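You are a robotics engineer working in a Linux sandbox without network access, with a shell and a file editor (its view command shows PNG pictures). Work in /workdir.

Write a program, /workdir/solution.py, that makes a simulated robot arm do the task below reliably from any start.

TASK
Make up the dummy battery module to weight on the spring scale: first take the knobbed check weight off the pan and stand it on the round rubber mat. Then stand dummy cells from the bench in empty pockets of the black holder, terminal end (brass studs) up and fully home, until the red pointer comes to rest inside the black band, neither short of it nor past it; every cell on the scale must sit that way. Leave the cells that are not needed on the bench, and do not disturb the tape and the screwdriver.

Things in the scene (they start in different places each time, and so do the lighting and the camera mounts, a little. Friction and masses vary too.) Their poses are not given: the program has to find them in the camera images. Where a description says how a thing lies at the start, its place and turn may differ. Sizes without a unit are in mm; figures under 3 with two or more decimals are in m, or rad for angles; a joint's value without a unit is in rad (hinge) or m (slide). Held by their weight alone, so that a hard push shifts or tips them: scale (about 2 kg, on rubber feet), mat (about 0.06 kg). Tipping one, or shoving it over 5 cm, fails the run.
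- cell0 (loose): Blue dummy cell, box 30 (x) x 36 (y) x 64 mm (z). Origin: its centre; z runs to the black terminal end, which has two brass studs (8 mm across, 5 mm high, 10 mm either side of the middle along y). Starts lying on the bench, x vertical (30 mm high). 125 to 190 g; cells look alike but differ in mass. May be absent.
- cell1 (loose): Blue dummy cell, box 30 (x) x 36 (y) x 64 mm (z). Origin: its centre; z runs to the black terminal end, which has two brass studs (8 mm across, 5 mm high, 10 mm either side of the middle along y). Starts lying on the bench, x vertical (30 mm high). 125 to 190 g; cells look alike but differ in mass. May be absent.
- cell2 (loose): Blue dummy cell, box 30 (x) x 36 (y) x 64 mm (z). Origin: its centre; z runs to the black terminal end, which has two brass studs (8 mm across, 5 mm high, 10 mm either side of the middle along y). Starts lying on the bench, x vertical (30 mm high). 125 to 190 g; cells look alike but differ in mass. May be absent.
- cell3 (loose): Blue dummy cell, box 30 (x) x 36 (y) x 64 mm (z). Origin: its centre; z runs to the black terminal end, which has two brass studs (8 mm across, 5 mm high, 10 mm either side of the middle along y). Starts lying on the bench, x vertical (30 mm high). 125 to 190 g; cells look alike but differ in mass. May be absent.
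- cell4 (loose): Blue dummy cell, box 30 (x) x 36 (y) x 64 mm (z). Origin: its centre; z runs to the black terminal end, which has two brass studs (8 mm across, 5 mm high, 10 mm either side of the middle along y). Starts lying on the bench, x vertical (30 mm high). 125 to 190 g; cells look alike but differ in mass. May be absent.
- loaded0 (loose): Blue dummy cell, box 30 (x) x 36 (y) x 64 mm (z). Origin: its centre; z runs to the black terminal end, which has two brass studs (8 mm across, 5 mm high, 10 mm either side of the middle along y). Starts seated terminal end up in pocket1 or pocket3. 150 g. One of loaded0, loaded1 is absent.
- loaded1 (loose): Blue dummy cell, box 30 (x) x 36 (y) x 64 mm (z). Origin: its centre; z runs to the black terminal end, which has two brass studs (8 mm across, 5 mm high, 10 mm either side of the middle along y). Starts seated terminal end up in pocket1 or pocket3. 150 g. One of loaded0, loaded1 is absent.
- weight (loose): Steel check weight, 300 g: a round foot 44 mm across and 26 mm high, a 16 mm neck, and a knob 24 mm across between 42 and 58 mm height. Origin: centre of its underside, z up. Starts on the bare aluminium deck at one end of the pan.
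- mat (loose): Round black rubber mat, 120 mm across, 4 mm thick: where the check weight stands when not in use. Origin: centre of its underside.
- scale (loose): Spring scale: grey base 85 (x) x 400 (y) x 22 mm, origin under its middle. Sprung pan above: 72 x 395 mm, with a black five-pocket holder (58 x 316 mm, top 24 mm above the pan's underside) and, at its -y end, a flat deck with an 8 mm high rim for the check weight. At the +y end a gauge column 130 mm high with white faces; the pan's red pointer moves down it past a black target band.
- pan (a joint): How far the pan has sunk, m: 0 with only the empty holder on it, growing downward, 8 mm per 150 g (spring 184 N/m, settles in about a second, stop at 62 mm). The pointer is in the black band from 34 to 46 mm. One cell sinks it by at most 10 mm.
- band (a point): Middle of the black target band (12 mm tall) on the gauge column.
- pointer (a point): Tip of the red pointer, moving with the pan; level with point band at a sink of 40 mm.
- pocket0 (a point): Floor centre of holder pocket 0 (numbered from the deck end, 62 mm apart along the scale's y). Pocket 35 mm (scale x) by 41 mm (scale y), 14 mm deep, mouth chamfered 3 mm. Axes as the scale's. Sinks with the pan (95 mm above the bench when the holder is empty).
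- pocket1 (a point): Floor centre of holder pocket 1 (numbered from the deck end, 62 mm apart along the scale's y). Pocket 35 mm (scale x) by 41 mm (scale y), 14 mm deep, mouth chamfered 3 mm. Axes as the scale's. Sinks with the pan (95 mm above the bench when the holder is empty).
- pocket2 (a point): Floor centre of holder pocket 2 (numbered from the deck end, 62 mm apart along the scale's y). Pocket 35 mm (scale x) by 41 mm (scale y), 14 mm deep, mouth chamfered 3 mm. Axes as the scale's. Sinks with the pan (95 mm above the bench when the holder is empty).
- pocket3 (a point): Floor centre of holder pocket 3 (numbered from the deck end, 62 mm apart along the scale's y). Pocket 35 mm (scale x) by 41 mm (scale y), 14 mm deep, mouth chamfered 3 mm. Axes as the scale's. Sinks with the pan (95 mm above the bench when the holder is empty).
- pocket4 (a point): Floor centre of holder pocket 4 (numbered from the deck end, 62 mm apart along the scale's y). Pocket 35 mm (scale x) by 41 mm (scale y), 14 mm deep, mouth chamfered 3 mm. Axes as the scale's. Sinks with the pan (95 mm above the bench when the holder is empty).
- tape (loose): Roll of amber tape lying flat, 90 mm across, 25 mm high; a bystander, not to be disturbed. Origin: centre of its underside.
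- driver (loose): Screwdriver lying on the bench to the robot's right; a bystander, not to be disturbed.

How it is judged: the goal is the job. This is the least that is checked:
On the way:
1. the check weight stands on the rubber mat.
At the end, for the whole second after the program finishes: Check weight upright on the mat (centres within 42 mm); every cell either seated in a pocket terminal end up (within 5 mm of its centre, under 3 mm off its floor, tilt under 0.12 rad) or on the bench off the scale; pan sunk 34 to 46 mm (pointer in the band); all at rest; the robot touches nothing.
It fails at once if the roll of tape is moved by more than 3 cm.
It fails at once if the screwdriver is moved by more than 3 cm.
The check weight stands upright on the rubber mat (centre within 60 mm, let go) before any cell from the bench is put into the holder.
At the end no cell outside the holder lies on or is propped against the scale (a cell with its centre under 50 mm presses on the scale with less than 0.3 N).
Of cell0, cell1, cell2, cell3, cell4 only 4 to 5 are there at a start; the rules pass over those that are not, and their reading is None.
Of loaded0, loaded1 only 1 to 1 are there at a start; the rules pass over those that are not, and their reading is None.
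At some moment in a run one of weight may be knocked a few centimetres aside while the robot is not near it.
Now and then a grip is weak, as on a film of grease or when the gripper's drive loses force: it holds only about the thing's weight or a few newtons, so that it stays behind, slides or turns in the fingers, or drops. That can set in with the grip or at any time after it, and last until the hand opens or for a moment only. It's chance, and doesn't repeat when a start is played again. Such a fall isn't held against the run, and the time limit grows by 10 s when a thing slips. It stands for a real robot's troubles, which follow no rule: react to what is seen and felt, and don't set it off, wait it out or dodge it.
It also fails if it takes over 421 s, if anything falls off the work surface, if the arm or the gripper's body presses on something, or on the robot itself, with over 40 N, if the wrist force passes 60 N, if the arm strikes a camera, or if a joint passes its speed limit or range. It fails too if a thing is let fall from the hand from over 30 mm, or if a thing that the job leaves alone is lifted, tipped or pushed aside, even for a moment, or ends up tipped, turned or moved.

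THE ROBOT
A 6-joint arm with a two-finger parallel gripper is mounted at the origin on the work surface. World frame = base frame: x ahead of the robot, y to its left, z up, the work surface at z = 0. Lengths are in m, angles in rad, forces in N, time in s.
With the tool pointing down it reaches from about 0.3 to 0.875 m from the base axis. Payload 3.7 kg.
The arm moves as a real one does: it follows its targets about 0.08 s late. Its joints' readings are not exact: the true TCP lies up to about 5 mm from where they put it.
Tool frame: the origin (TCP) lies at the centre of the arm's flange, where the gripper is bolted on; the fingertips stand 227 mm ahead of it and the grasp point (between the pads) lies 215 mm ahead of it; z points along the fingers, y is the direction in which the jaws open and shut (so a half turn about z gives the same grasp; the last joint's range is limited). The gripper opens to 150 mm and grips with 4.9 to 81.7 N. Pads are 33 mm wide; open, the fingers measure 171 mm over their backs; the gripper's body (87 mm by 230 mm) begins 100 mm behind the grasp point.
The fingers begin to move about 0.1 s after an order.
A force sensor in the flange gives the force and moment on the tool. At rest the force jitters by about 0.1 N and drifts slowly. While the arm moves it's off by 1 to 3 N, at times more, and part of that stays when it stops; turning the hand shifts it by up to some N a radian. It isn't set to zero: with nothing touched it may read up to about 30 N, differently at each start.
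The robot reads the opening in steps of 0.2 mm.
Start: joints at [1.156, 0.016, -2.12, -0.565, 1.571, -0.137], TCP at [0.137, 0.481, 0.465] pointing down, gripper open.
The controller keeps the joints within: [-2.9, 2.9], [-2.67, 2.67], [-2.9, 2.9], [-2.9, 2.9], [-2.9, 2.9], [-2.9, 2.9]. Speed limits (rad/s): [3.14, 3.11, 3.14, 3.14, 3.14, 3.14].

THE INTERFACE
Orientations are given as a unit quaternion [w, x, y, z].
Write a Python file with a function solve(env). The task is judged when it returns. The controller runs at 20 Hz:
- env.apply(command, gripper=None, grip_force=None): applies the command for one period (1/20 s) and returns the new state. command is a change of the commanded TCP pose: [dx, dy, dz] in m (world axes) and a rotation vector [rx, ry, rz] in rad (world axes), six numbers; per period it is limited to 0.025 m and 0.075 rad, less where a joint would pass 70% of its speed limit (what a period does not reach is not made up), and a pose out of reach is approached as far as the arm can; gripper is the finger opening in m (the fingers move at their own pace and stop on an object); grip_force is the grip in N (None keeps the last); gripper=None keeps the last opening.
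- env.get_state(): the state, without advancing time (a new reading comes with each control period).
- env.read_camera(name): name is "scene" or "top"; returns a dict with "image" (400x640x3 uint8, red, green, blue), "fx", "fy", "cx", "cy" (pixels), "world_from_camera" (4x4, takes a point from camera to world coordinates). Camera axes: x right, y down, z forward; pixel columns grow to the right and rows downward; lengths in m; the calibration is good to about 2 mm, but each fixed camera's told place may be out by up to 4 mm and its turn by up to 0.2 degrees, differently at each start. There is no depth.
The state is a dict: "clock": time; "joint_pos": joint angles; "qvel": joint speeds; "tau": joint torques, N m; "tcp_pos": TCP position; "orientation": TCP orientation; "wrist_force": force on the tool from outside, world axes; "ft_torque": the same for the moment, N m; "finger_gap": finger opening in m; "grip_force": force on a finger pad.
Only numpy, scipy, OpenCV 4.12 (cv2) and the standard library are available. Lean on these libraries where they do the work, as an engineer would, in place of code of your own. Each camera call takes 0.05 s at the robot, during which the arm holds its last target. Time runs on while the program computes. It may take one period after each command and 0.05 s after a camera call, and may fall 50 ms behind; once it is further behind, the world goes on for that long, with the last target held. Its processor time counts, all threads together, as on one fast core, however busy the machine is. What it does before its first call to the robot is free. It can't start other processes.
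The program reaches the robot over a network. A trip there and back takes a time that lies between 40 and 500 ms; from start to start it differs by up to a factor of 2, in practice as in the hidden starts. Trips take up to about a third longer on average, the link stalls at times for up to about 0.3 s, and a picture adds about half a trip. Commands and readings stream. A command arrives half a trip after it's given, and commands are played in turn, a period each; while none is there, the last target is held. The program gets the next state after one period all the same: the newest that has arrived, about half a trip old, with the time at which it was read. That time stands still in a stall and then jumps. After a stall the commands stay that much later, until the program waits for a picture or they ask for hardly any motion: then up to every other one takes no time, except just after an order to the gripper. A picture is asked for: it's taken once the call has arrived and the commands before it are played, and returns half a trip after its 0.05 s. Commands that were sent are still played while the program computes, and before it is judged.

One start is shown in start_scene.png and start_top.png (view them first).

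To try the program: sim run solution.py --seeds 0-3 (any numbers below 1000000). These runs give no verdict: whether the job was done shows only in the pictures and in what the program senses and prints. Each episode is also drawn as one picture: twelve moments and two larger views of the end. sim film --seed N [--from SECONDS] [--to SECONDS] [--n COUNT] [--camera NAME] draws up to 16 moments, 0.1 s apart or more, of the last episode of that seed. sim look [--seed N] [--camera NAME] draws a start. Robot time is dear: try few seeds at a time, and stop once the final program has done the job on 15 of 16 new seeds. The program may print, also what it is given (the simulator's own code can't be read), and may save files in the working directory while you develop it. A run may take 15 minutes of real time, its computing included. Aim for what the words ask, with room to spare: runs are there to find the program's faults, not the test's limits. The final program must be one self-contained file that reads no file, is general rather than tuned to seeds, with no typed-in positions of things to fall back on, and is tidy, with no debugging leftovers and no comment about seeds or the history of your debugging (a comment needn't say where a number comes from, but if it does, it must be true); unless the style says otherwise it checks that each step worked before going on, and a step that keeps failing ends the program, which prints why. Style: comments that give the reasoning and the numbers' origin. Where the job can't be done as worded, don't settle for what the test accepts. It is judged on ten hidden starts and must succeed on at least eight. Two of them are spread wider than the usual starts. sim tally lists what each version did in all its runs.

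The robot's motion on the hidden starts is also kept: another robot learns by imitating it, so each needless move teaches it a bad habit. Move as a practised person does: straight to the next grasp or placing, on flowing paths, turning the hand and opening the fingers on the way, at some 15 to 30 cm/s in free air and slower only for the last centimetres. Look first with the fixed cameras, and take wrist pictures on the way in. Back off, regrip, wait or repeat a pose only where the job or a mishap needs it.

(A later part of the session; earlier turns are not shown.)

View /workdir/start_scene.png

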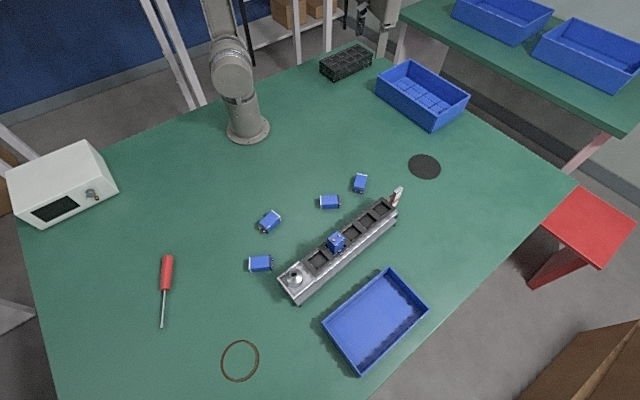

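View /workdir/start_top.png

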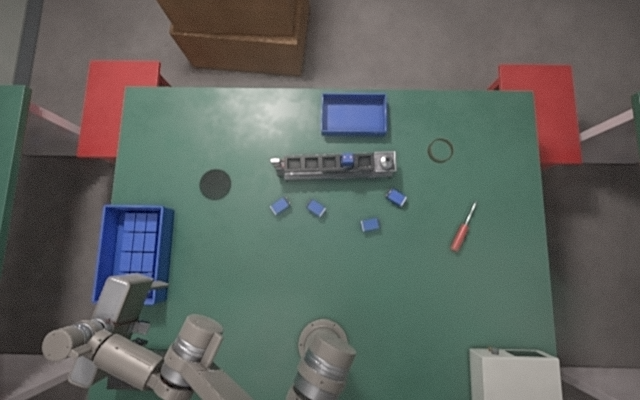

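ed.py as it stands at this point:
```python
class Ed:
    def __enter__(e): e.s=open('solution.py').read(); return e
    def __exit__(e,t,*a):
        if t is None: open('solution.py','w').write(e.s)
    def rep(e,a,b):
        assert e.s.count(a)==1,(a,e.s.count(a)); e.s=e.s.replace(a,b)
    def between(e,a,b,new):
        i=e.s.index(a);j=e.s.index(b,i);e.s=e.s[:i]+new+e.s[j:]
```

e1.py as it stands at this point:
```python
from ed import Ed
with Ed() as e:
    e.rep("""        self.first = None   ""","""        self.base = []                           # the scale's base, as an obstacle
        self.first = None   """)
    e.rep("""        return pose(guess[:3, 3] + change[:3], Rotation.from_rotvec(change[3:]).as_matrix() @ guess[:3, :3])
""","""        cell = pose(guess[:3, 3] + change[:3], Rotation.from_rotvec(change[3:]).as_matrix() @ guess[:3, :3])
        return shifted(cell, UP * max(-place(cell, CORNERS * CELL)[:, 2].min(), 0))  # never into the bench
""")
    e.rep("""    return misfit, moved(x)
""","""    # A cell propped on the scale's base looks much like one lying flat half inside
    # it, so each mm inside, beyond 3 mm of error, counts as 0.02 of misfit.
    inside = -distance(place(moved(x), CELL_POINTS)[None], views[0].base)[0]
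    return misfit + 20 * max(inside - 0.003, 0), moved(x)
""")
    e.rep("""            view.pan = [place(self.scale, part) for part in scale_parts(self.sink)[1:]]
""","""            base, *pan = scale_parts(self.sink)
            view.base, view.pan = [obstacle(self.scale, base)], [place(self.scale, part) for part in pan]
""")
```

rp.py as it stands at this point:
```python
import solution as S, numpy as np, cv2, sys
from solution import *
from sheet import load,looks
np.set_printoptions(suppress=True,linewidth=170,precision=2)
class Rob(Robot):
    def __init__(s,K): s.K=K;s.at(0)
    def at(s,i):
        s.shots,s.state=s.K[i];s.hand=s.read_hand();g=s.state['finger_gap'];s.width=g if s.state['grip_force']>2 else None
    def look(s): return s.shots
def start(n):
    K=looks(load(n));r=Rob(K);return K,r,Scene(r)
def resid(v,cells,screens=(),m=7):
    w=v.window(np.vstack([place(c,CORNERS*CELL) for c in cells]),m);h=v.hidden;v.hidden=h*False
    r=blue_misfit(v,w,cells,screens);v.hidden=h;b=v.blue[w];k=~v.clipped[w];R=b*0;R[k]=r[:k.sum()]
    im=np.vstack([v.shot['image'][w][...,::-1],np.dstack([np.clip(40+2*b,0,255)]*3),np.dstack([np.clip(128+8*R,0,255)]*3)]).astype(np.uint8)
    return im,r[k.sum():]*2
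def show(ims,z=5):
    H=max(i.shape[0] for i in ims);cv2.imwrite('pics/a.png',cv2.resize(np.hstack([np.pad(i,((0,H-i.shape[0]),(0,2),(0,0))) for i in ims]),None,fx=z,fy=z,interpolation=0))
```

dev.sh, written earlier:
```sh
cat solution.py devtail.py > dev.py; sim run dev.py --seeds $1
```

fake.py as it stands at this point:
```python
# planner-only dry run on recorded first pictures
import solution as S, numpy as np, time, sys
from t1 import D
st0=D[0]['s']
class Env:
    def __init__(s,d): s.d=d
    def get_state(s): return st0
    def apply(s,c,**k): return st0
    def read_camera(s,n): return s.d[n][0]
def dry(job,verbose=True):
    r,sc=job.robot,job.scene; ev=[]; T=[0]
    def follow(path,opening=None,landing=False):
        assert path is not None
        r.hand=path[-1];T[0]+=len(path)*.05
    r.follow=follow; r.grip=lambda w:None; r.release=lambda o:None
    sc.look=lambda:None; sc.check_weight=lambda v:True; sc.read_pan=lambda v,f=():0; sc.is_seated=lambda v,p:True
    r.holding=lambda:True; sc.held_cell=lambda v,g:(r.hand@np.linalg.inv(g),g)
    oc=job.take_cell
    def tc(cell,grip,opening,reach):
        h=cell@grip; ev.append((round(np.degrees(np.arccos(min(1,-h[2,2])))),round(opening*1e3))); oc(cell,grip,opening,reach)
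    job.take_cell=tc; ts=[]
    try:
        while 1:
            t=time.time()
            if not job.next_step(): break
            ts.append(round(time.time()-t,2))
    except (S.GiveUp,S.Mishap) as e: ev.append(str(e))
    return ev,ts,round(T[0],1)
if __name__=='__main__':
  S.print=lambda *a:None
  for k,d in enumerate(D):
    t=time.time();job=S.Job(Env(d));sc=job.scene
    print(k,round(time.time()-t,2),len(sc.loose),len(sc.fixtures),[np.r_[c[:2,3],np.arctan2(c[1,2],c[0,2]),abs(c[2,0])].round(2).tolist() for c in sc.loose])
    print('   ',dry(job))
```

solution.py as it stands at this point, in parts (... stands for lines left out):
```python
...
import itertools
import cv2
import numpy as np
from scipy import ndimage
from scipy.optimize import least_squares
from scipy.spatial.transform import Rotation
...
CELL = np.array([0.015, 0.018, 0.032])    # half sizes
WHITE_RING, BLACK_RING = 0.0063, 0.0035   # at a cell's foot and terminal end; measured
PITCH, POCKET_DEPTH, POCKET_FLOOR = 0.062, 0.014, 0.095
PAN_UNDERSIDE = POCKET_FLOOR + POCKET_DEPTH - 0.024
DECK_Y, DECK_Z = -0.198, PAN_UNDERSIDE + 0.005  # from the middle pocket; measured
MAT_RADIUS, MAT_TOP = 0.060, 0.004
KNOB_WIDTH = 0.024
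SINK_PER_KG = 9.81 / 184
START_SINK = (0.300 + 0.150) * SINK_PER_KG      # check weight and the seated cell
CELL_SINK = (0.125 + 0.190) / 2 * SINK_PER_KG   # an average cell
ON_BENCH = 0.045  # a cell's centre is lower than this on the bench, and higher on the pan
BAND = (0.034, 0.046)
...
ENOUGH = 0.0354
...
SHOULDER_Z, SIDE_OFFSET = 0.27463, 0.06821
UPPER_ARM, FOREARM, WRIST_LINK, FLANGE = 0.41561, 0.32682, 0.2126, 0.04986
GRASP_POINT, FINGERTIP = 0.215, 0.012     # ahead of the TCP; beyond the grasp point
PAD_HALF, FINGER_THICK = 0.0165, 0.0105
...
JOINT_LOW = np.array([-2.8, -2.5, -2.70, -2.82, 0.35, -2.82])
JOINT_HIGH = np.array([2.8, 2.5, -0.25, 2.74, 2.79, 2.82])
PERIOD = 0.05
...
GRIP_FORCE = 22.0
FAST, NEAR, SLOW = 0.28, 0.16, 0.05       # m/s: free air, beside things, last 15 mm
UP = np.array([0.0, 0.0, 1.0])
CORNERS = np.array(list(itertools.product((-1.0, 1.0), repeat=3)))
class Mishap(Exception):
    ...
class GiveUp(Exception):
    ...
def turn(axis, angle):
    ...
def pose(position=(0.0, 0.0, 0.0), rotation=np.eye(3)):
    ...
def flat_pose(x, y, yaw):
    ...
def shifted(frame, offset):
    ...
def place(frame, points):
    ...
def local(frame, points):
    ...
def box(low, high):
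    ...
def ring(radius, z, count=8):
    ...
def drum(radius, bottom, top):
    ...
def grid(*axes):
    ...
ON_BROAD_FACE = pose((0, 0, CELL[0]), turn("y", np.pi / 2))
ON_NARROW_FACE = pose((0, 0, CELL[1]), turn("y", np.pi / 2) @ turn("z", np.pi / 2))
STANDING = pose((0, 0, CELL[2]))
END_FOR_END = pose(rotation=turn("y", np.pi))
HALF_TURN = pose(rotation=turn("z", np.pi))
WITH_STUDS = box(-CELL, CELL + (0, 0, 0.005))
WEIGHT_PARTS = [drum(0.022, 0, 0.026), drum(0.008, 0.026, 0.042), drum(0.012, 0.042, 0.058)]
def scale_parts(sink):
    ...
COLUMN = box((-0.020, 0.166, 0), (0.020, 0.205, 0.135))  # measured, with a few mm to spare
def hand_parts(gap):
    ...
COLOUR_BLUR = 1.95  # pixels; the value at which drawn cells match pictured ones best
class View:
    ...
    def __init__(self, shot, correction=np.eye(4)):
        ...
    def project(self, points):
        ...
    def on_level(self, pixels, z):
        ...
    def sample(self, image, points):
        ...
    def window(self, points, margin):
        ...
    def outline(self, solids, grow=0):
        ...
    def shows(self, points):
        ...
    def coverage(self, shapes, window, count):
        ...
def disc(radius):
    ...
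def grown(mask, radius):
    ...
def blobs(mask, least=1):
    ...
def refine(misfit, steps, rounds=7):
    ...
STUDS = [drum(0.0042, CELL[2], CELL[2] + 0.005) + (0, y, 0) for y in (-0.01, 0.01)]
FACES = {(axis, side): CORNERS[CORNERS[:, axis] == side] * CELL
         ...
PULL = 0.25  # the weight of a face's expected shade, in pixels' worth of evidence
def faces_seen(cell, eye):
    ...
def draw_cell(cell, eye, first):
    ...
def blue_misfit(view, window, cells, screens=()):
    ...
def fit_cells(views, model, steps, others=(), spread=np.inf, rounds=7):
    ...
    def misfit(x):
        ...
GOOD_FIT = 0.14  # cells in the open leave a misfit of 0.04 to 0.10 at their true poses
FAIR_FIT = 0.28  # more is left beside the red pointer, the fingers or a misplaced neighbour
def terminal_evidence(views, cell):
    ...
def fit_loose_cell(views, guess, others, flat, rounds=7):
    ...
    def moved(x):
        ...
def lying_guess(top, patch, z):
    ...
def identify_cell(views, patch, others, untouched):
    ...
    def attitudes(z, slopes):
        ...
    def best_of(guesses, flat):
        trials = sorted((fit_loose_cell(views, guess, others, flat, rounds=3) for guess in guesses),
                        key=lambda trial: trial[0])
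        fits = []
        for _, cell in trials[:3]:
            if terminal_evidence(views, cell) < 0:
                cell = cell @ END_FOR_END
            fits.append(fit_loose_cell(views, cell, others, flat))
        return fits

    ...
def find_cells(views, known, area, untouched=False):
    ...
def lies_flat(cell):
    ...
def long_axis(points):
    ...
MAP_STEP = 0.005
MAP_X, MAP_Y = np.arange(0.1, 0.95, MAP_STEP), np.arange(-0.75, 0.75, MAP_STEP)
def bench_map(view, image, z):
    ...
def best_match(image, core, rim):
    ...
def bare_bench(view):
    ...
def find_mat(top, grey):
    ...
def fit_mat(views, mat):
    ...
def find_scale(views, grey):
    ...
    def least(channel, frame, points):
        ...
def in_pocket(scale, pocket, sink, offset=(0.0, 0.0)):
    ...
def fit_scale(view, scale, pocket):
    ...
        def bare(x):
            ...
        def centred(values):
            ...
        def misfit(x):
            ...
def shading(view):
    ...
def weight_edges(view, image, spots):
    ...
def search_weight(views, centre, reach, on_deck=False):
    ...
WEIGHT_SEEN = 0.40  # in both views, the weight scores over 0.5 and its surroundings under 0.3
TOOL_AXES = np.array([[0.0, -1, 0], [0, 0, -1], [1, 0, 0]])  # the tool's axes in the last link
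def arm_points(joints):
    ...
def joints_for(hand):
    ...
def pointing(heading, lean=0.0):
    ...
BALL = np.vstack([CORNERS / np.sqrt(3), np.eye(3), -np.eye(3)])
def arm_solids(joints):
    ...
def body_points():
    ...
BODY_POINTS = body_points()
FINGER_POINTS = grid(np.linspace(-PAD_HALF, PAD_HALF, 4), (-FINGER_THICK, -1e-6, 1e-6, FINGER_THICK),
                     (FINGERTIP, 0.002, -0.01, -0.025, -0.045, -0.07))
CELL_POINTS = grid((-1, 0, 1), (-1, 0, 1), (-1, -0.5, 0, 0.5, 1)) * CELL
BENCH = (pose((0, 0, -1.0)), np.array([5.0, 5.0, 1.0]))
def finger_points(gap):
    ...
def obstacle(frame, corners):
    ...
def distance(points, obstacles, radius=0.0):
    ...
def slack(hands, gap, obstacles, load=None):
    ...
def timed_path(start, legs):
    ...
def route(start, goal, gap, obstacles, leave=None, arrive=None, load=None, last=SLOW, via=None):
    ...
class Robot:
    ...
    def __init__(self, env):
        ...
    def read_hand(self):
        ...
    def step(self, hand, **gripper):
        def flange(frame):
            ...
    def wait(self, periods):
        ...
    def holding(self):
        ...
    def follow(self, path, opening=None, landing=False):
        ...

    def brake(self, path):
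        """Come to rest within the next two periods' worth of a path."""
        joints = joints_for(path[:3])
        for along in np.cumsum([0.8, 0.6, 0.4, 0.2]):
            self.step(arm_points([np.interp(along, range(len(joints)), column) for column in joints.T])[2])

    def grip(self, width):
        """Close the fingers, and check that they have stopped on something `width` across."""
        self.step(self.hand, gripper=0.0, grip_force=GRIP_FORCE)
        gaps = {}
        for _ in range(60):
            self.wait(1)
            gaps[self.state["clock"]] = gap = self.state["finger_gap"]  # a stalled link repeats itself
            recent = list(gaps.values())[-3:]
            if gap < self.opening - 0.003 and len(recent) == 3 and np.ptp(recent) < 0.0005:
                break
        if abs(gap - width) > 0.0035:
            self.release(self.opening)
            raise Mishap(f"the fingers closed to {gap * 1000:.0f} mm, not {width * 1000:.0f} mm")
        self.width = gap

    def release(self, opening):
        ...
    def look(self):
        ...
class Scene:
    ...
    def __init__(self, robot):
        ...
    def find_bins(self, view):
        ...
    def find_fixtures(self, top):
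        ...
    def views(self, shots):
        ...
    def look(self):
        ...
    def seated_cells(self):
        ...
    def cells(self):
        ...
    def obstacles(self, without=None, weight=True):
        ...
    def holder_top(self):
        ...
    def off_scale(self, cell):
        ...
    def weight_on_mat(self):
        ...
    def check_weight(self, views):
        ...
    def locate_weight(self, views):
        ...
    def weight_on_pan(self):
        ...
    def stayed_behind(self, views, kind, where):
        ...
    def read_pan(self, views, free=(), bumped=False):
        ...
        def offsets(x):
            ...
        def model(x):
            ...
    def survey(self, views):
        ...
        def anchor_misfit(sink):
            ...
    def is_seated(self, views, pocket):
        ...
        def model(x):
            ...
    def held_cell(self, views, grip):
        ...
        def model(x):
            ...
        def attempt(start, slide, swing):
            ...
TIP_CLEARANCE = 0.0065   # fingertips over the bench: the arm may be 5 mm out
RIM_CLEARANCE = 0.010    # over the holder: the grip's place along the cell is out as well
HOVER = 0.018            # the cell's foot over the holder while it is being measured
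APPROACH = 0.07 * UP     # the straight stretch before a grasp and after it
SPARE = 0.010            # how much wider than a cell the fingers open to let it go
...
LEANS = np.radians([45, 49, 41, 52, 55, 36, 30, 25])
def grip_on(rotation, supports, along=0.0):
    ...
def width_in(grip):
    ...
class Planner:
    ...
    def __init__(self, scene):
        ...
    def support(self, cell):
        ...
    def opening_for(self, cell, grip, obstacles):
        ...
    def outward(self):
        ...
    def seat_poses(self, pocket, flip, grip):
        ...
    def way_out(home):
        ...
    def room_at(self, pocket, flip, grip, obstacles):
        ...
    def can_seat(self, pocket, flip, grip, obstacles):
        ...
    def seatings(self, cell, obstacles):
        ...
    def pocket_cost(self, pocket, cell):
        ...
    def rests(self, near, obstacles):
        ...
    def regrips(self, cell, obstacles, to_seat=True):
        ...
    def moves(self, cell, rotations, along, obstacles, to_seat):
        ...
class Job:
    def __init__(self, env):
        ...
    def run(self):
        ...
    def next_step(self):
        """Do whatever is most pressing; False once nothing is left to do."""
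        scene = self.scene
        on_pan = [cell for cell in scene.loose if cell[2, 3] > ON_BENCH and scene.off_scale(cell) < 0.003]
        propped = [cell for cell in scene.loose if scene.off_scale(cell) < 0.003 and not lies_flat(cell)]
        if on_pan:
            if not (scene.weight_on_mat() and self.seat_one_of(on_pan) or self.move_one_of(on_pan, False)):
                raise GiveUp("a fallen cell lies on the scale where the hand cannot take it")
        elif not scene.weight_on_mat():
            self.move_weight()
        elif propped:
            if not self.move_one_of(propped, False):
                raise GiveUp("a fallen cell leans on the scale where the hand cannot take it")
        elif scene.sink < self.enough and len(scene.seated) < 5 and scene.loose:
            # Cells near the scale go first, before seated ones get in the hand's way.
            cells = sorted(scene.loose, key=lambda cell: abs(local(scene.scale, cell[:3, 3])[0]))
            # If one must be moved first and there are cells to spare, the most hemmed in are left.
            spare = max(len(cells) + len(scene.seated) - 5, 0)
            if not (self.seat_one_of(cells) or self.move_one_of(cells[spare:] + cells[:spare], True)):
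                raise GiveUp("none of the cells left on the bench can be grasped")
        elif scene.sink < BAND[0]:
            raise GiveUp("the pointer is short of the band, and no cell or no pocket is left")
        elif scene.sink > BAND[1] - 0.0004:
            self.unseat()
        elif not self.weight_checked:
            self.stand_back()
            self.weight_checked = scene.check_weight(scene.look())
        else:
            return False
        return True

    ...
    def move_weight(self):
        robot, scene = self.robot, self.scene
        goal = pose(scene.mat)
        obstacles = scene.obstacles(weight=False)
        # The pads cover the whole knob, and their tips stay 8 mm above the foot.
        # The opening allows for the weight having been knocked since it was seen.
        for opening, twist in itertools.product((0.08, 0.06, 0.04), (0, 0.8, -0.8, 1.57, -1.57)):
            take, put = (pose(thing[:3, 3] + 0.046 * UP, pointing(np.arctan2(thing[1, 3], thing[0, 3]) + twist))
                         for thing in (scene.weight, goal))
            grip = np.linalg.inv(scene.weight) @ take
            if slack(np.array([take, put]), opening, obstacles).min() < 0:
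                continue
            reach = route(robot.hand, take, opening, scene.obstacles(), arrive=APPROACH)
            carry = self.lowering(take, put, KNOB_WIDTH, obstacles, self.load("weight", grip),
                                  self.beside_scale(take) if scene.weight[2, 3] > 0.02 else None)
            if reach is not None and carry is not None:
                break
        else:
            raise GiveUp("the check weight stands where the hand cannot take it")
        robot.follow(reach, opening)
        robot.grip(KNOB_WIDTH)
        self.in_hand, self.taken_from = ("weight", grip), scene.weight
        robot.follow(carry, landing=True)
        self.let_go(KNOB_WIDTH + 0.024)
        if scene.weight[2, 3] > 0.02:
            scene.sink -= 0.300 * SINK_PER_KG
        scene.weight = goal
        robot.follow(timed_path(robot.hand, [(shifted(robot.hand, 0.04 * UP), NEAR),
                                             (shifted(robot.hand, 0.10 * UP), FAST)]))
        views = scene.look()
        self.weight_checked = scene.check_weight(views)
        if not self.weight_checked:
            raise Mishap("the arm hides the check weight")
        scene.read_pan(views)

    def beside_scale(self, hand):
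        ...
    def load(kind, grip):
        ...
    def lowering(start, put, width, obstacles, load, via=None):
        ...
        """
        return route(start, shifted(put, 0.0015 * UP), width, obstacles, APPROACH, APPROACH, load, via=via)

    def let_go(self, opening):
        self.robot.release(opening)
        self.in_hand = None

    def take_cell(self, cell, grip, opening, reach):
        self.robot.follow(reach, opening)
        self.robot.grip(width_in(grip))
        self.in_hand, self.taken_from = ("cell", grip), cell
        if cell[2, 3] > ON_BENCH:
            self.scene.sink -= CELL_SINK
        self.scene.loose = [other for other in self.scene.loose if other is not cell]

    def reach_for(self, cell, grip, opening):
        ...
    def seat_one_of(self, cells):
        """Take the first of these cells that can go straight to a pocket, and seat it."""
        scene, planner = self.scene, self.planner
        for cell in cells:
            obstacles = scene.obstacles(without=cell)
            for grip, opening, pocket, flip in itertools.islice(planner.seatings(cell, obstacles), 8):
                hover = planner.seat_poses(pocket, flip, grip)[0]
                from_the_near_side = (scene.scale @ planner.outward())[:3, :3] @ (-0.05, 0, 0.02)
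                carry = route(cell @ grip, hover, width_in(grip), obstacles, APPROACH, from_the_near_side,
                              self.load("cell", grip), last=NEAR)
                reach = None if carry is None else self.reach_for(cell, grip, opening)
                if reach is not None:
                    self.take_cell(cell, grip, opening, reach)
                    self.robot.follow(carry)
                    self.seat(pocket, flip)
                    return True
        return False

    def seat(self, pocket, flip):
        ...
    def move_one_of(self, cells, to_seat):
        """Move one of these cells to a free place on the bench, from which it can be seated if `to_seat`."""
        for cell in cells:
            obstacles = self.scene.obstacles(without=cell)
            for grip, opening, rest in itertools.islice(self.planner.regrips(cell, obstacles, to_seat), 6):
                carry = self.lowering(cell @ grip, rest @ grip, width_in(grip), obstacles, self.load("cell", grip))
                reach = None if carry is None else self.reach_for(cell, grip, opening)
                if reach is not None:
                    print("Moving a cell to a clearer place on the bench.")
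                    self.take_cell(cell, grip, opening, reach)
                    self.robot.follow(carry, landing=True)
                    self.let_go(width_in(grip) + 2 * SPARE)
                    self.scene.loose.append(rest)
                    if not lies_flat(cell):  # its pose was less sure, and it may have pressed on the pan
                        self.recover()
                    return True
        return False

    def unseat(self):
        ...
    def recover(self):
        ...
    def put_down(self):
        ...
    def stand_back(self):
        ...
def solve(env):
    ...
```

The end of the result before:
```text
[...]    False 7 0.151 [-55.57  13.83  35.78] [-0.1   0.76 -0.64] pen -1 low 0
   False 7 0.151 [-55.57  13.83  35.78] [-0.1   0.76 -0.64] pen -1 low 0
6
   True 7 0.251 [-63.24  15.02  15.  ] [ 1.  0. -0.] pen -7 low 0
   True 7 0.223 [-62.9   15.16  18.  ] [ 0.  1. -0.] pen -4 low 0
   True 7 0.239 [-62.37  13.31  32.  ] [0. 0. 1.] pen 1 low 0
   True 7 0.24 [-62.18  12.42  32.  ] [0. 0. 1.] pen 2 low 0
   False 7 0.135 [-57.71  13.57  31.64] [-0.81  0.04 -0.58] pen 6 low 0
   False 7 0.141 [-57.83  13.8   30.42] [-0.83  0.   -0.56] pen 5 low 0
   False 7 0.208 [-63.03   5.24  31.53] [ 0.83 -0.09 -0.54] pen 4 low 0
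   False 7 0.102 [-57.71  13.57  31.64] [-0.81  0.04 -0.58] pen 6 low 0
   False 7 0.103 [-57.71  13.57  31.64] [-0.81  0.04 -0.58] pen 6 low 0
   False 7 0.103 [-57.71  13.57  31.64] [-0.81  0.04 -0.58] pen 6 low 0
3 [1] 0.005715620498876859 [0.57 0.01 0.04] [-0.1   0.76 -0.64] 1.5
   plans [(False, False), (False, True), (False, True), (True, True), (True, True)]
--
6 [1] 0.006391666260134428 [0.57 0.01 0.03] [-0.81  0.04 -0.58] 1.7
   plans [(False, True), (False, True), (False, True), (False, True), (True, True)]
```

```bash
cd /workdir && sed -i 's/for _, cell in trials\[:3\]:/for _, cell in trials[:2]:/' solution.py; cat > e1.py <<'E'
from ed import Ed
with Ed() as e:
    e.rep('''    def grip(self, width):
        """Close the fingers, and check that they have stopped on something `width` across."""''','''    def grip(self, width, doubt=0.0):
        """Close the fingers, and check that they have stopped on something `width` across."""''')
    e.rep("if abs(gap - width) > 0.0035:","if abs(gap - width) > 0.0035 + doubt:")
    e.rep("""        self.robot.grip(width_in(grip))
""","""        # Of a cell that lies askew, the broad face is easily taken for the narrow one.
        self.robot.grip(width_in(grip), 0.0 if lies_flat(cell) or to_seat else 2 * (CELL[1] - CELL[0]))
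""")
    e.rep("def take_cell(self, cell, grip, opening, reach):","def take_cell(self, cell, grip, opening, reach, doubt=0.0):")
    e.rep("""        # Of a cell that lies askew, the broad face is easily taken for the narrow one.
        self.robot.grip(width_in(grip), 0.0 if lies_flat(cell) or to_seat else 2 * (CELL[1] - CELL[0]))
""","""        self.robot.grip(width_in(grip), doubt)
""")
    e.between("""            for grip, opening, rest in itertools.islice(self.planner.regrips""","""                reach = None""","""            # Of a cell that lies askew or on the pan, the broad face may have been taken
            # for the narrow one; their 6 mm of difference is allowed for in grip and set-down.
            doubt = 0.0 if lies_flat(cell) else 0.006
            for grip, opening, rest in itertools.islice(self.planner.regrips(cell, obstacles, to_seat), 6):
                carry = self.lowering(cell @ grip, shifted(rest @ grip, doubt * UP), width_in(grip),
                                      obstacles, self.load("cell", grip))
""")
    e.rep("""                    self.take_cell(cell, grip, opening, reach)
                    self.robot.follow(carry, landing=True)
                    self.let_go(width_in(grip) + 2 * SPARE)""","""                    self.take_cell(cell, grip, opening, reach, doubt)
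                    self.robot.follow(carry, landing=True)
                    self.let_go(self.robot.width + 2 * SPARE)""")
    e.rep("if not lies_flat(cell):  # its pose was less sure, and it may have pressed on the pan","if doubt:  # see how it lies now, and whether it had been pressing on the pan")
    e.rep('''raise GiveUp("a fallen cell lies on the scale''','''raise Mishap("a fallen cell lies on the scale''')
    e.rep('''        elif propped:
            if not self.move_one_of(propped, False):
                raise GiveUp("a fallen cell leans on the scale where the hand cannot take it")
''','''        elif propped:
            if not self.move_one_of(propped, False):
                raise Mishap("a fallen cell leans on the scale where the hand cannot take it")
''')
    e.rep('''raise GiveUp("none of the cells left''','''raise Mishap("none of the cells left''')
    e.rep('''raise GiveUp("the check weight stands where''','''raise Mishap("the check weight stands where''')
    e.rep('''raise GiveUp("the pointer is short''','''raise Mishap("the pointer is short''')
E
python3 e1.py; sed -i 's/r.grip=lambda w:None/r.grip=lambda w,d=0:setattr(r,"width",w)/; s/def tc(cell,grip,opening,reach):/def tc(cell,grip,opening,reach,d=0):/' fake.py;  python3 fake.py | grep "^    "; sh dev.sh 20-23
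```

```text
    ([(45, 60), (45, 60), (45, 60), (38, 60)], [0.01, 0.03, 0.03, 0.03, 0.02], 42.0)
    ([(45, 60), (38, 60), (45, 60), (45, 60)], [0.01, 0.02, 0.02, 0.01, 0.01], 40.5)
    ([(45, 60), (45, 54), (45, 60), (0, 60), (45, 60)], [0.01, 0.04, 0.04, 0.04, 0.07, 0.03], 44.9)
    ([(45, 60), (45, 60), (38, 60), (0, 60), (41, 60)], [0.01, 0.04, 0.04, 0.02, 0.06, 0.02], 44.0)
    ([(45, 60), (45, 60), (45, 60), (15, 60), (45, 60)], [0.02, 0.03, 0.04, 0.05, 0.09, 0.04], 44.9)
    ([(45, 60), (45, 60), (38, 60), (38, 60)], [0.01, 0.04, 0.04, 0.03, 0.02], 40.1)
    ([(45, 60), (0, 60), (45, 60), (0, 54), (45, 60), (0, 60), (45, 60)], [0.01, 0.03, 0.11, 0.05, 0.08, 0.04, 0.1, 0.03], 51.1)
    ([(35, 60), (45, 60), (41, 54), (45, 60)], [0.01, 0.03, 0.04, 0.03, 0.02], 40.9)
    ([(45, 60), (45, 60), (0, 60), (41, 60), (0, 60), (45, 60)], [0.01, 0.04, 0.04, 0.08, 0.03, 0.08, 0.03], 47.8)
    ([(45, 60), (45, 60), (45, 60), (45, 60)], [0.01, 0.01, 0.01, 0.01, 0.01], 41.6)
    ([(45, 60), (45, 60), (38, 60), (45, 60)], [0.01, 0.01, 0.02, 0.02, 0.01], 40.1)
    ([(45, 60), (35, 60), (45, 60), (45, 60)], [0.01, 0.03, 0.02, 0.01, 0.01], 41.9)
seed 20: ran (82.86 s, 1.88 s of it while the program computed)
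  peaks (forces smoothed over 0.04 s; joint_speed as a share of its limit): {'wrist_N': 7.51, 'joint_speed': 0.48}
  printed:
         check_weight (True, [1.0, -6.0])
         read_pan (8.7, [-0.0, 0.1], np.float64(0.063))
         held_cell (22.1, 1, [0.2, 6.1, 1.2, -1.6, 3.7, 19.4], np.float64(0.096), 'corr', [3.1, -6.0, -3.3])
         read_pan (15.8, [-0.1, 0.0, -0.9, -0.2], np.float64(0.074))
         is_seated (np.True_, [-0.2, -0.0, -0.0, -4.6, 3.8], np.float64(0.107))
    Pocket 0 filled; the pan has sunk 15.8 mm.
         check_weight (True, [1.0, -3.0])
    Moving a cell to a clearer place on the bench.
         held_cell (41.8, 1, [0.1, 4.9, 1.8, -0.6, 2.4, -5.9], np.float64(0.081), 'corr', [3.1, -4.7, -2.3])
         read_pan (23.3, [-0.0, 0.0, 0.3, 0.1], np.float64(0.073))
         is_seated (np.True_, [0.0, 0.3, -0.9, -3.4, -10.1], np.float64(0.062))
    Pocket 4 filled; the pan has sunk 23.3 mm.
         check_weight (True, [1.0, -3.0])
    Moving a cell to a clearer place on the bench.
         held_cell (59.5, 1, [0.1, 5.4, 0.2, -1.9, 5.6, 4.2], np.float64(0.083), 'corr', [3.2, -5.1, -4.5])
         read_pan (32.3, [-0.1, 0.2, 0.3, -0.6], np.float64(0.074))
         is_seated (np.True_, [0.3, -0.0, 0.6, 2.3, -18.5], np.float64(0.074))
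    Pocket 2 filled; the pan has sunk 32.3 mm.
         check_weight (True, [1.0, -3.0])
    Moving a cell to a clearer place on the bench.
         held_cell (76.8, 1, [1.2, 6.1, 0.3, 7.1, -1.9, 15.7], np.float64(0.093), 'corr', [5.3, -5.9, 8.1])
         read_pan (39.1, [-0.0, 0.1, 0.2, 0.4], np.float64(0.069))
         is_seated (np.True_, [0.6, 0.4, -0.1, 18.5, -33.4], np.float64(0.082))
    Pocket 3 filled; the pan has sunk 39.1 mm.
         check_weight (True, [1.0, -3.0])
    Done: the check weight is on the mat, and 5 cells sink the pan 39.1 mm (band: 34 to 46 mm).
    runs/r017_33807.pkl
seed 21: ran (68.82 s, 1.57 s of it while the program computed)
  peaks (forces smoothed over 0.04 s; joint_speed as a share of its limit): {'wrist_N': 6.2, 'joint_speed': 0.48}
  printed:
         check_weight (True, [5.0, -1.0])
         read_pan (7.0, [0.0, -0.0], np.float64(0.066))
         held_cell (21.4, 1, [4.6, 0.1, -1.3, -0.5, 1.4, 5.5], np.float64(0.111), 'corr', [3.3, -0.4, 3.8])
         read_pan (17.2, [-0.0, -0.0, -0.5, 0.0], np.float64(0.067))
         is_seated (np.True_, [0.1, 0.1, -0.8, -6.4, -12.5], np.float64(0.079))
    Pocket 0 filled; the pan has sunk 17.2 mm.
         check_weight (True, [3.0, 1.0])
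         held_cell (32.6, 1, [6.1, 0.5, -1.1, -0.5, 3.5, 27.6], np.float64(0.08), 'corr', [6.1, -1.1, 3.5])
         read_pan (24.0, [0.1, -0.0, -0.3, 1.6], np.float64(0.068))
         is_seated (np.True_, [0.9, -0.5, 2.2, -5.0, -17.9], np.float64(0.067))
    Pocket 2 filled; the pan has sunk 24.0 mm.
         check_weight (True, [-28.0, -43.0])
         check_weight (True, [1.0, -1.0])
         read_pan (24.2, [0.1, -0.0], np.float64(0.071))
         held_cell (51.5, 1, [5.5, 0.1, 0.1, -0.4, 0.7, 17.1], np.float64(0.097), 'corr', [4.6, -0.5, 4.1])
         read_pan (33.9, [-0.0, -0.1, -0.5, -0.0], np.float64(0.064))
         is_seated (np.True_, [0.9, -0.4, 1.4, 0.3, -21.7], np.float64(0.078))
    Pocket 3 filled; the pan has sunk 33.9 mm.
         check_weight (True, [1.0, 0.0])
         held_cell (63.3, 1, [5.3, -0.3, -2.2, -0.9, 5.6, 15.0], np.float64(0.111), 'corr', [6.0, -0.3, 1.7])
         read_pan (40.8, [0.0, -0.1, 0.0, 0.9], np.float64(0.064))
         is_seated (np.True_, [1.3, 0.3, 0.6, 16.4, -29.7], np.float64(0.103))
    Pocket 4 filled; the pan has sunk 40.8 mm.
         check_weight (True, [1.0, 0.0])
    Done: the check weight is on the mat, and 5 cells sink the pan 40.8 mm (band: 34 to 46 mm).
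    runs/r016_33765.pkl
seed 22: ran (50.72 s, 1.33 s of it while the program computed)
  peaks (forces smoothed over 0.04 s; joint_speed as a share of its limit): {'wrist_N': 7.55, 'joint_speed': 0.48}
  printed:
         check_weight (True, [3.0, -4.0])
         read_pan (8.2, [-0.1, -0.0], np.float64(0.071))
         held_cell (21.8, 1, [3.9, 3.5, -1.3, -3.8, 1.1, 11.7], np.float64(0.109), 'corr', [0.5, -3.4, 1.2])
         read_pan (18.0, [-0.0, -0.0, -0.1, 0.4], np.float64(0.074))
         is_seated (np.True_, [-0.0, 0.0, 0.1, -3.9, -1.2], np.float64(0.075))
    Pocket 0 filled; the pan has sunk 18.0 mm.
         check_weight (True, [1.0, -2.0])
         held_cell (33.5, 1, [1.9, 3.0, -0.6, -3.2, 2.0, -1.2], np.float64(0.086), 'corr', [0.4, -2.9, -1.0])
         read_pan (27.0, [-0.1, -0.0, 0.2, -0.8], np.float64(0.08))
         is_seated (np.True_, [0.4, 1.1, -0.1, 40.1, -15.2], np.float64(0.079))
    Pocket 2 filled; the pan has sunk 27.0 mm.
         check_weight (True, [1.0, -2.0])
         held_cell (45.1, 1, [1.2, 2.5, -0.4, -1.8, 1.4, -6.2], np.float64(0.111), 'corr', [0.6, -2.3, -0.4])
         read_pan (37.2, [-0.1, -0.0, 0.3, -0.7], np.float64(0.102))
         is_seated (np.True_, [0.1, 1.1, -1.8, 15.4, -12.8], np.float64(0.096))
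    Pocket 4 filled; the pan has sunk 37.2 mm.
         check_weight (True, [1.0, -2.0])
    Done: the check weight is on the mat, and 4 cells sink the pan 37.2 mm (band: 34 to 46 mm).
    runs/r015_31159.pkl
seed 23: ran (72.29 s, 4.02 s of it while the program computed)
  peaks (forces smoothed over 0.04 s; joint_speed as a share of its limit): {'wrist_N': 6.86, 'joint_speed': 0.48}
  printed:
         check_weight (True, [3.0, -4.0])
         read_pan (8.0, [0.0, -0.0], np.float64(0.067))
         held_cell (21.5, 1, [4.1, 4.4, -1.4, -3.0, 2.1, -10.2], np.float64(0.104), 'corr', [0.9, -4.4, 1.0])
         read_pan (16.2, [0.0, 0.0, -0.1, 1.1], np.float64(0.066))
         is_seated (np.True_, [0.0, 0.0, 0.0, 1.7, -1.2], np.float64(0.083))
    Pocket 0 filled; the pan has sunk 16.2 mm.
         check_weight (True, [5.0, -4.0])
         held_cell (33.2, 1, [3.3, 4.7, -2.6, -1.3, 2.9, -9.6], np.float64(0.087), 'corr', [1.2, -4.7, 2.0])
         read_pan (23.9, [-0.0, -0.0, -0.1, 1.3], np.float64(0.072))
         is_seated (np.True_, [0.6, -0.4, 1.1, -1.3, -11.9], np.float64(0.067))
    Pocket 2 filled; the pan has sunk 23.9 mm.
         check_weight (True, [-34.0, -4.0])
         held_cell (44.8, 1, [4.4, 4.6, -2.5, 1.6, 1.1, -3.1], np.float64(0.099), 'corr', [2.3, -4.8, 6.5])
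         read_pan (31.5, [0.1, -0.0, 0.2, 1.1], np.float64(0.08))
         is_seated (np.True_, [0.8, -0.8, 1.4, 0.9, -7.7], np.float64(0.083))
    Pocket 4 filled; the pan has sunk 31.5 mm.
         check_weight (False, [-34.0, -4.0])
    Moving a cell to a clearer place on the bench.
    Mishap: the fingers closed to 68 mm, not 36 mm.
         read_pan (31.0, [0.1, -0.0, 0.2, 1.0, 0.2, 0.7, 0.4, 0.8], np.float64(0.081))
         is_seated (np.True_, [0.1, 0.2, -0.4, 16.4, -9.2], np.float64(0.087))
         is_seated (np.True_, [0.4, -0.2, 0.5, -6.9, -9.8], np.float64(0.067))
         is_seated (np.True_, [0.7, -0.6, 1.1, -0.0, -5.8], np.float64(0.084))
         read_pan (31.0, [0.1, -0.0, 0.0, -0.0, -0.0, 0.0, 0.1, -0.0], np.float64(0.081))
         read_pan (30.7, [0.5, -0.2, -0.3, 0.1, -0.3, 0.1, -0.4, 0.1], np.float64(0.081))
         read_pan (31.1, [0.1, -0.0, 0.3, -0.1, 0.3, -0.0, 0.2, 0.1], np.float64(0.081))
    Mishap: the pointer is short of the band, and no cell or no pocket is left.
         read_pan (31.0, [0.1, -0.0, 0.2, 1.0, 0.2, 0.7, 0.3, 0.8], np.float64(0.081))
         is_seated (np.True_, [0.2, 0.2, -0.1, 15.2, -10.5], np.float64(0.086))
         is_seated (np.True_, [0.3, -0.2, 0.4, -8.5, -11.4], np.float64(0.068))
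         is_seated (np.True_, [0.7, -0.5, 0.9, -0.9, -6.5], np.float64(0.085))
         read_pan (30.9, [0.1, -0.0, 0.0, -0.0, -0.0, -0.0, 0.1, -0.0], np.float64(0.081))
         read_pan (30.7, [0.5, -0.2, -0.3, 0.1, -0.3, 0.2, -0.4, 0.1], np.float64(0.081))
         read_pan (31.1, [0.1, -0.0, 0.3, -0.2, 0.4, -0.1, 0.3, 0.1], np.float64(0.081))
    Mishap: the pointer is short of the band, and no cell or no pocket is left.
         read_pan (31.0, [0.1, -0.0, 0.2, 1.0, 0.3, 0.7, 0.3, 0.7], np.float64(0.08))
         is_seated (np.True_, [0.1, 0.2, -0.4, 17.5, -10.5], np.float64(0.086))
         is_seated (np.True_, [0.3, -0.1, 0.4, -3.3, -9.0], np.float64(0.067))
         is_seated (np.True_, [0.7, -0.5, 0.8, 0.1, -7.5], np.float64(0.084))
         read_pan (30.9, [0.1, -0.0, 0.0, -0.1, -0.0, -0.0, 0.1, -0.1], np.float64(0.08))
         read_pan (30.8, [0.4, -0.1, -0.4, 0.1, -0.3, 0.1, -0.4, 0.1], np.float64(0.08))
         read_pan (31.0, [0.1, -0.0, 0.3, -0.1, 0.3, -0.0, 0.3, 0.1], np.float64(0.08))
    Mishap: the pointer is short of the band, and no cell or no pocket is left.
         read_pan (31.0, [0.1, -0.0, 0.2, 1.0, 0.2, 0.7, 0.3, 0.9], np.float64(0.081))
         is_seated (np.True_, [0.1, 0.3, -0.3, 18.6, -9.8], np.float64(0.087))
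         is_seated (np.True_, [0.2, -0.1, 0.3, -3.7, -9.2], np.float64(0.068))
         is_seated (np.True_, [0.6, -0.5, 0.8, 0.8, -4.9], np.float64(0.084))
         read_pan (31.0, [0.1, -0.0, 0.0, -0.0, -0.1, -0.0, 0.1, -0.0], np.float64(0.081))
         read_pan (30.7, [0.5, -0.2, -0.3, 0.1, -0.3, 0.1, -0.4, 0.1], np.float64(0.081))
         read_pan (31.1, [0.1, -0.0, 0.3, -0.1, 0.3, -0.1, 0.2, 0.1], np.float64(0.081))
    Mishap: the pointer is short of the band, and no cell or no pocket is left.
    Stopped: five tries in a row failed, the last because the pointer is short of the band, and no cell or no pocket is left.
    runs/r018_32878.pkl
seed 20 drawn, picture: /workdir/pics/film_33_20.png
seed 21 drawn, picture: /workdir/pics/film_33_21.png
seed 22 drawn, picture: /workdir/pics/film_33_22.png
seed 23 drawn, picture: /workdir/pics/film_33_23.png
4 run
```

View /workdir/pics/film_33_23.png

```bash
cd /workdir && cat sheet.py; cat > t25.py <<'E'
from rp import *
oi=S.identify_cell
def ic(*a):
    m,c=oi(*a);print('     ',len(a[1]),round(m,3),c[:3,3],c[2,:3]);return m,c
S.identify_cell=ic
K,r,sc=start(18)
print([(i,round(st['clock']),round(st['finger_gap']*1e3),round(st['joint_pos'][0],1)) for i,(s,st) in enumerate(K)])
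print([c[:3,3] for c in sc.loose])
r.at(8);sc.survey(sc.look());V=sc.look()
cv2.imwrite('pics/a.png',cv2.resize(np.vstack([np.hstack([s['image'][100:330,130:500,::-1] for s in K[i][0]]) for i in (0,8)]),None,fx=2.3,fy=2.3,interpolation=cv2.INTER_CUBIC))
E
python3 t25.py
```

View /workdir/pics/a.png

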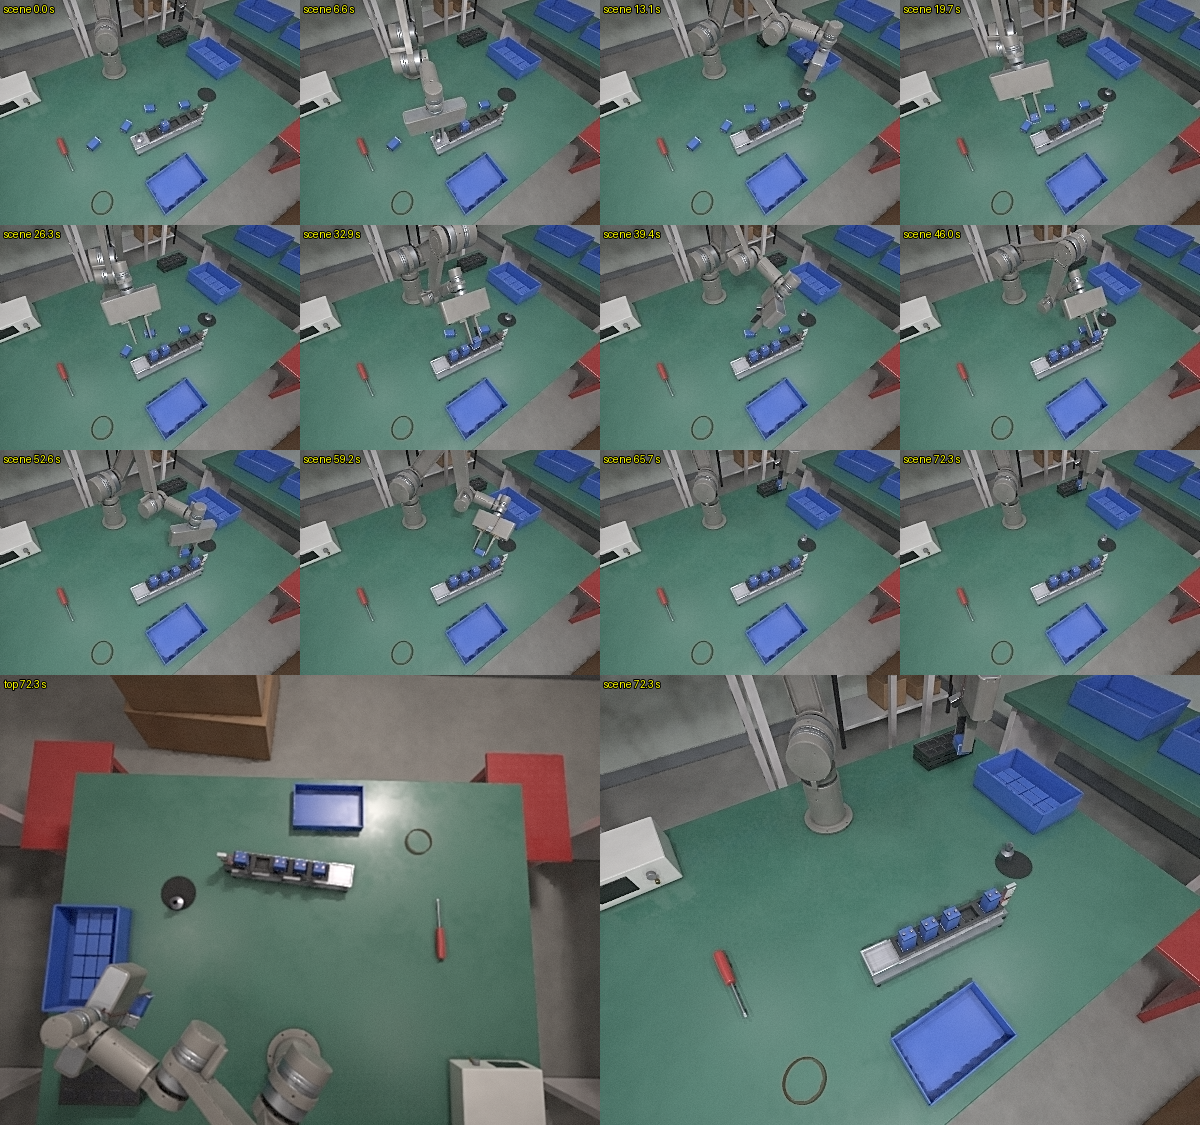

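```text
import pickle,sys,glob,cv2,numpy as np
def load(n): return pickle.load(open(glob.glob(f'runs/r{int(n):03d}_*')[0],'rb'))
def looks(L):
    out=[]
    for i,e in enumerate(L):
        if e[0]=='cam' and e[1]=='top' and L[i+1][0]=='cam': out.append(([e[2],L[i+1][2]],L[i+2][1]))
    return out
if __name__=='__main__':
    from ov import proj
    K=looks(load(sys.argv[1]));idx=[int(a) for a in sys.argv[2:]] or range(len(K));T=[]
    for i in idx:
        sh,st=K[i];row=[]
        for c,(w,h) in zip(sh,((110,50),(110,80))):
            u=proj(c,[.6,.1,.08]).astype(int);im=c['image'][u[1]-h:u[1]+h,u[0]-w:u[0]+w,::-1]
            row.append(cv2.resize(im,None,fx=3,fy=3,interpolation=cv2.INTER_CUBIC))
        im=np.vstack(row);cv2.putText(im,f"{i} t={st['clock']:.1f}",(5,20),0,.7,(0,255,255),2);T.append(im)
    while len(T)%3:T.append(T[0]*0)
    cv2.imwrite('pics/a.png',np.vstack([np.hstack(T[i:i+3]) for i in range(0,len(T),3)]))
      144 0.067 [0.51 0.22 0.02] [ 1.  0. -0.]
      149 0.042 [ 0.45 -0.15  0.02] [-1.  0.  0.]
      145 0.061 [ 0.45 -0.34  0.02] [-1.  0.  0.]
      150 0.047 [0.42 0.02 0.02] [ 1.  0. -0.]
[(0, 1, 150, np.float64(1.2)), (1, 12, 48, np.float64(0.6)), (2, 21, 36, np.float64(-0.3)), (3, 25, 46, np.float64(-0.3)), (4, 33, 36, np.float64(0.0)), (5, 37, 46, np.float64(0.1)), (6, 45, 36, np.float64(0.3)), (7, 49, 46, np.float64(0.4)), (8, 64, 68, np.float64(1.0)), (9, 66, 68, np.float64(1.0)), (10, 68, 68, np.float64(1.0)), (11, 70, 68, np.float64(1.0))]
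[array([0.51, 0.22, 0.02]), array([ 0.45, -0.15,  0.02]), array([ 0.45, -0.34,  0.02]), array([0.42, 0.02, 0.02])]
      168 0.186 [0.15 0.5  0.02] [ 1.  0. -0.]
```

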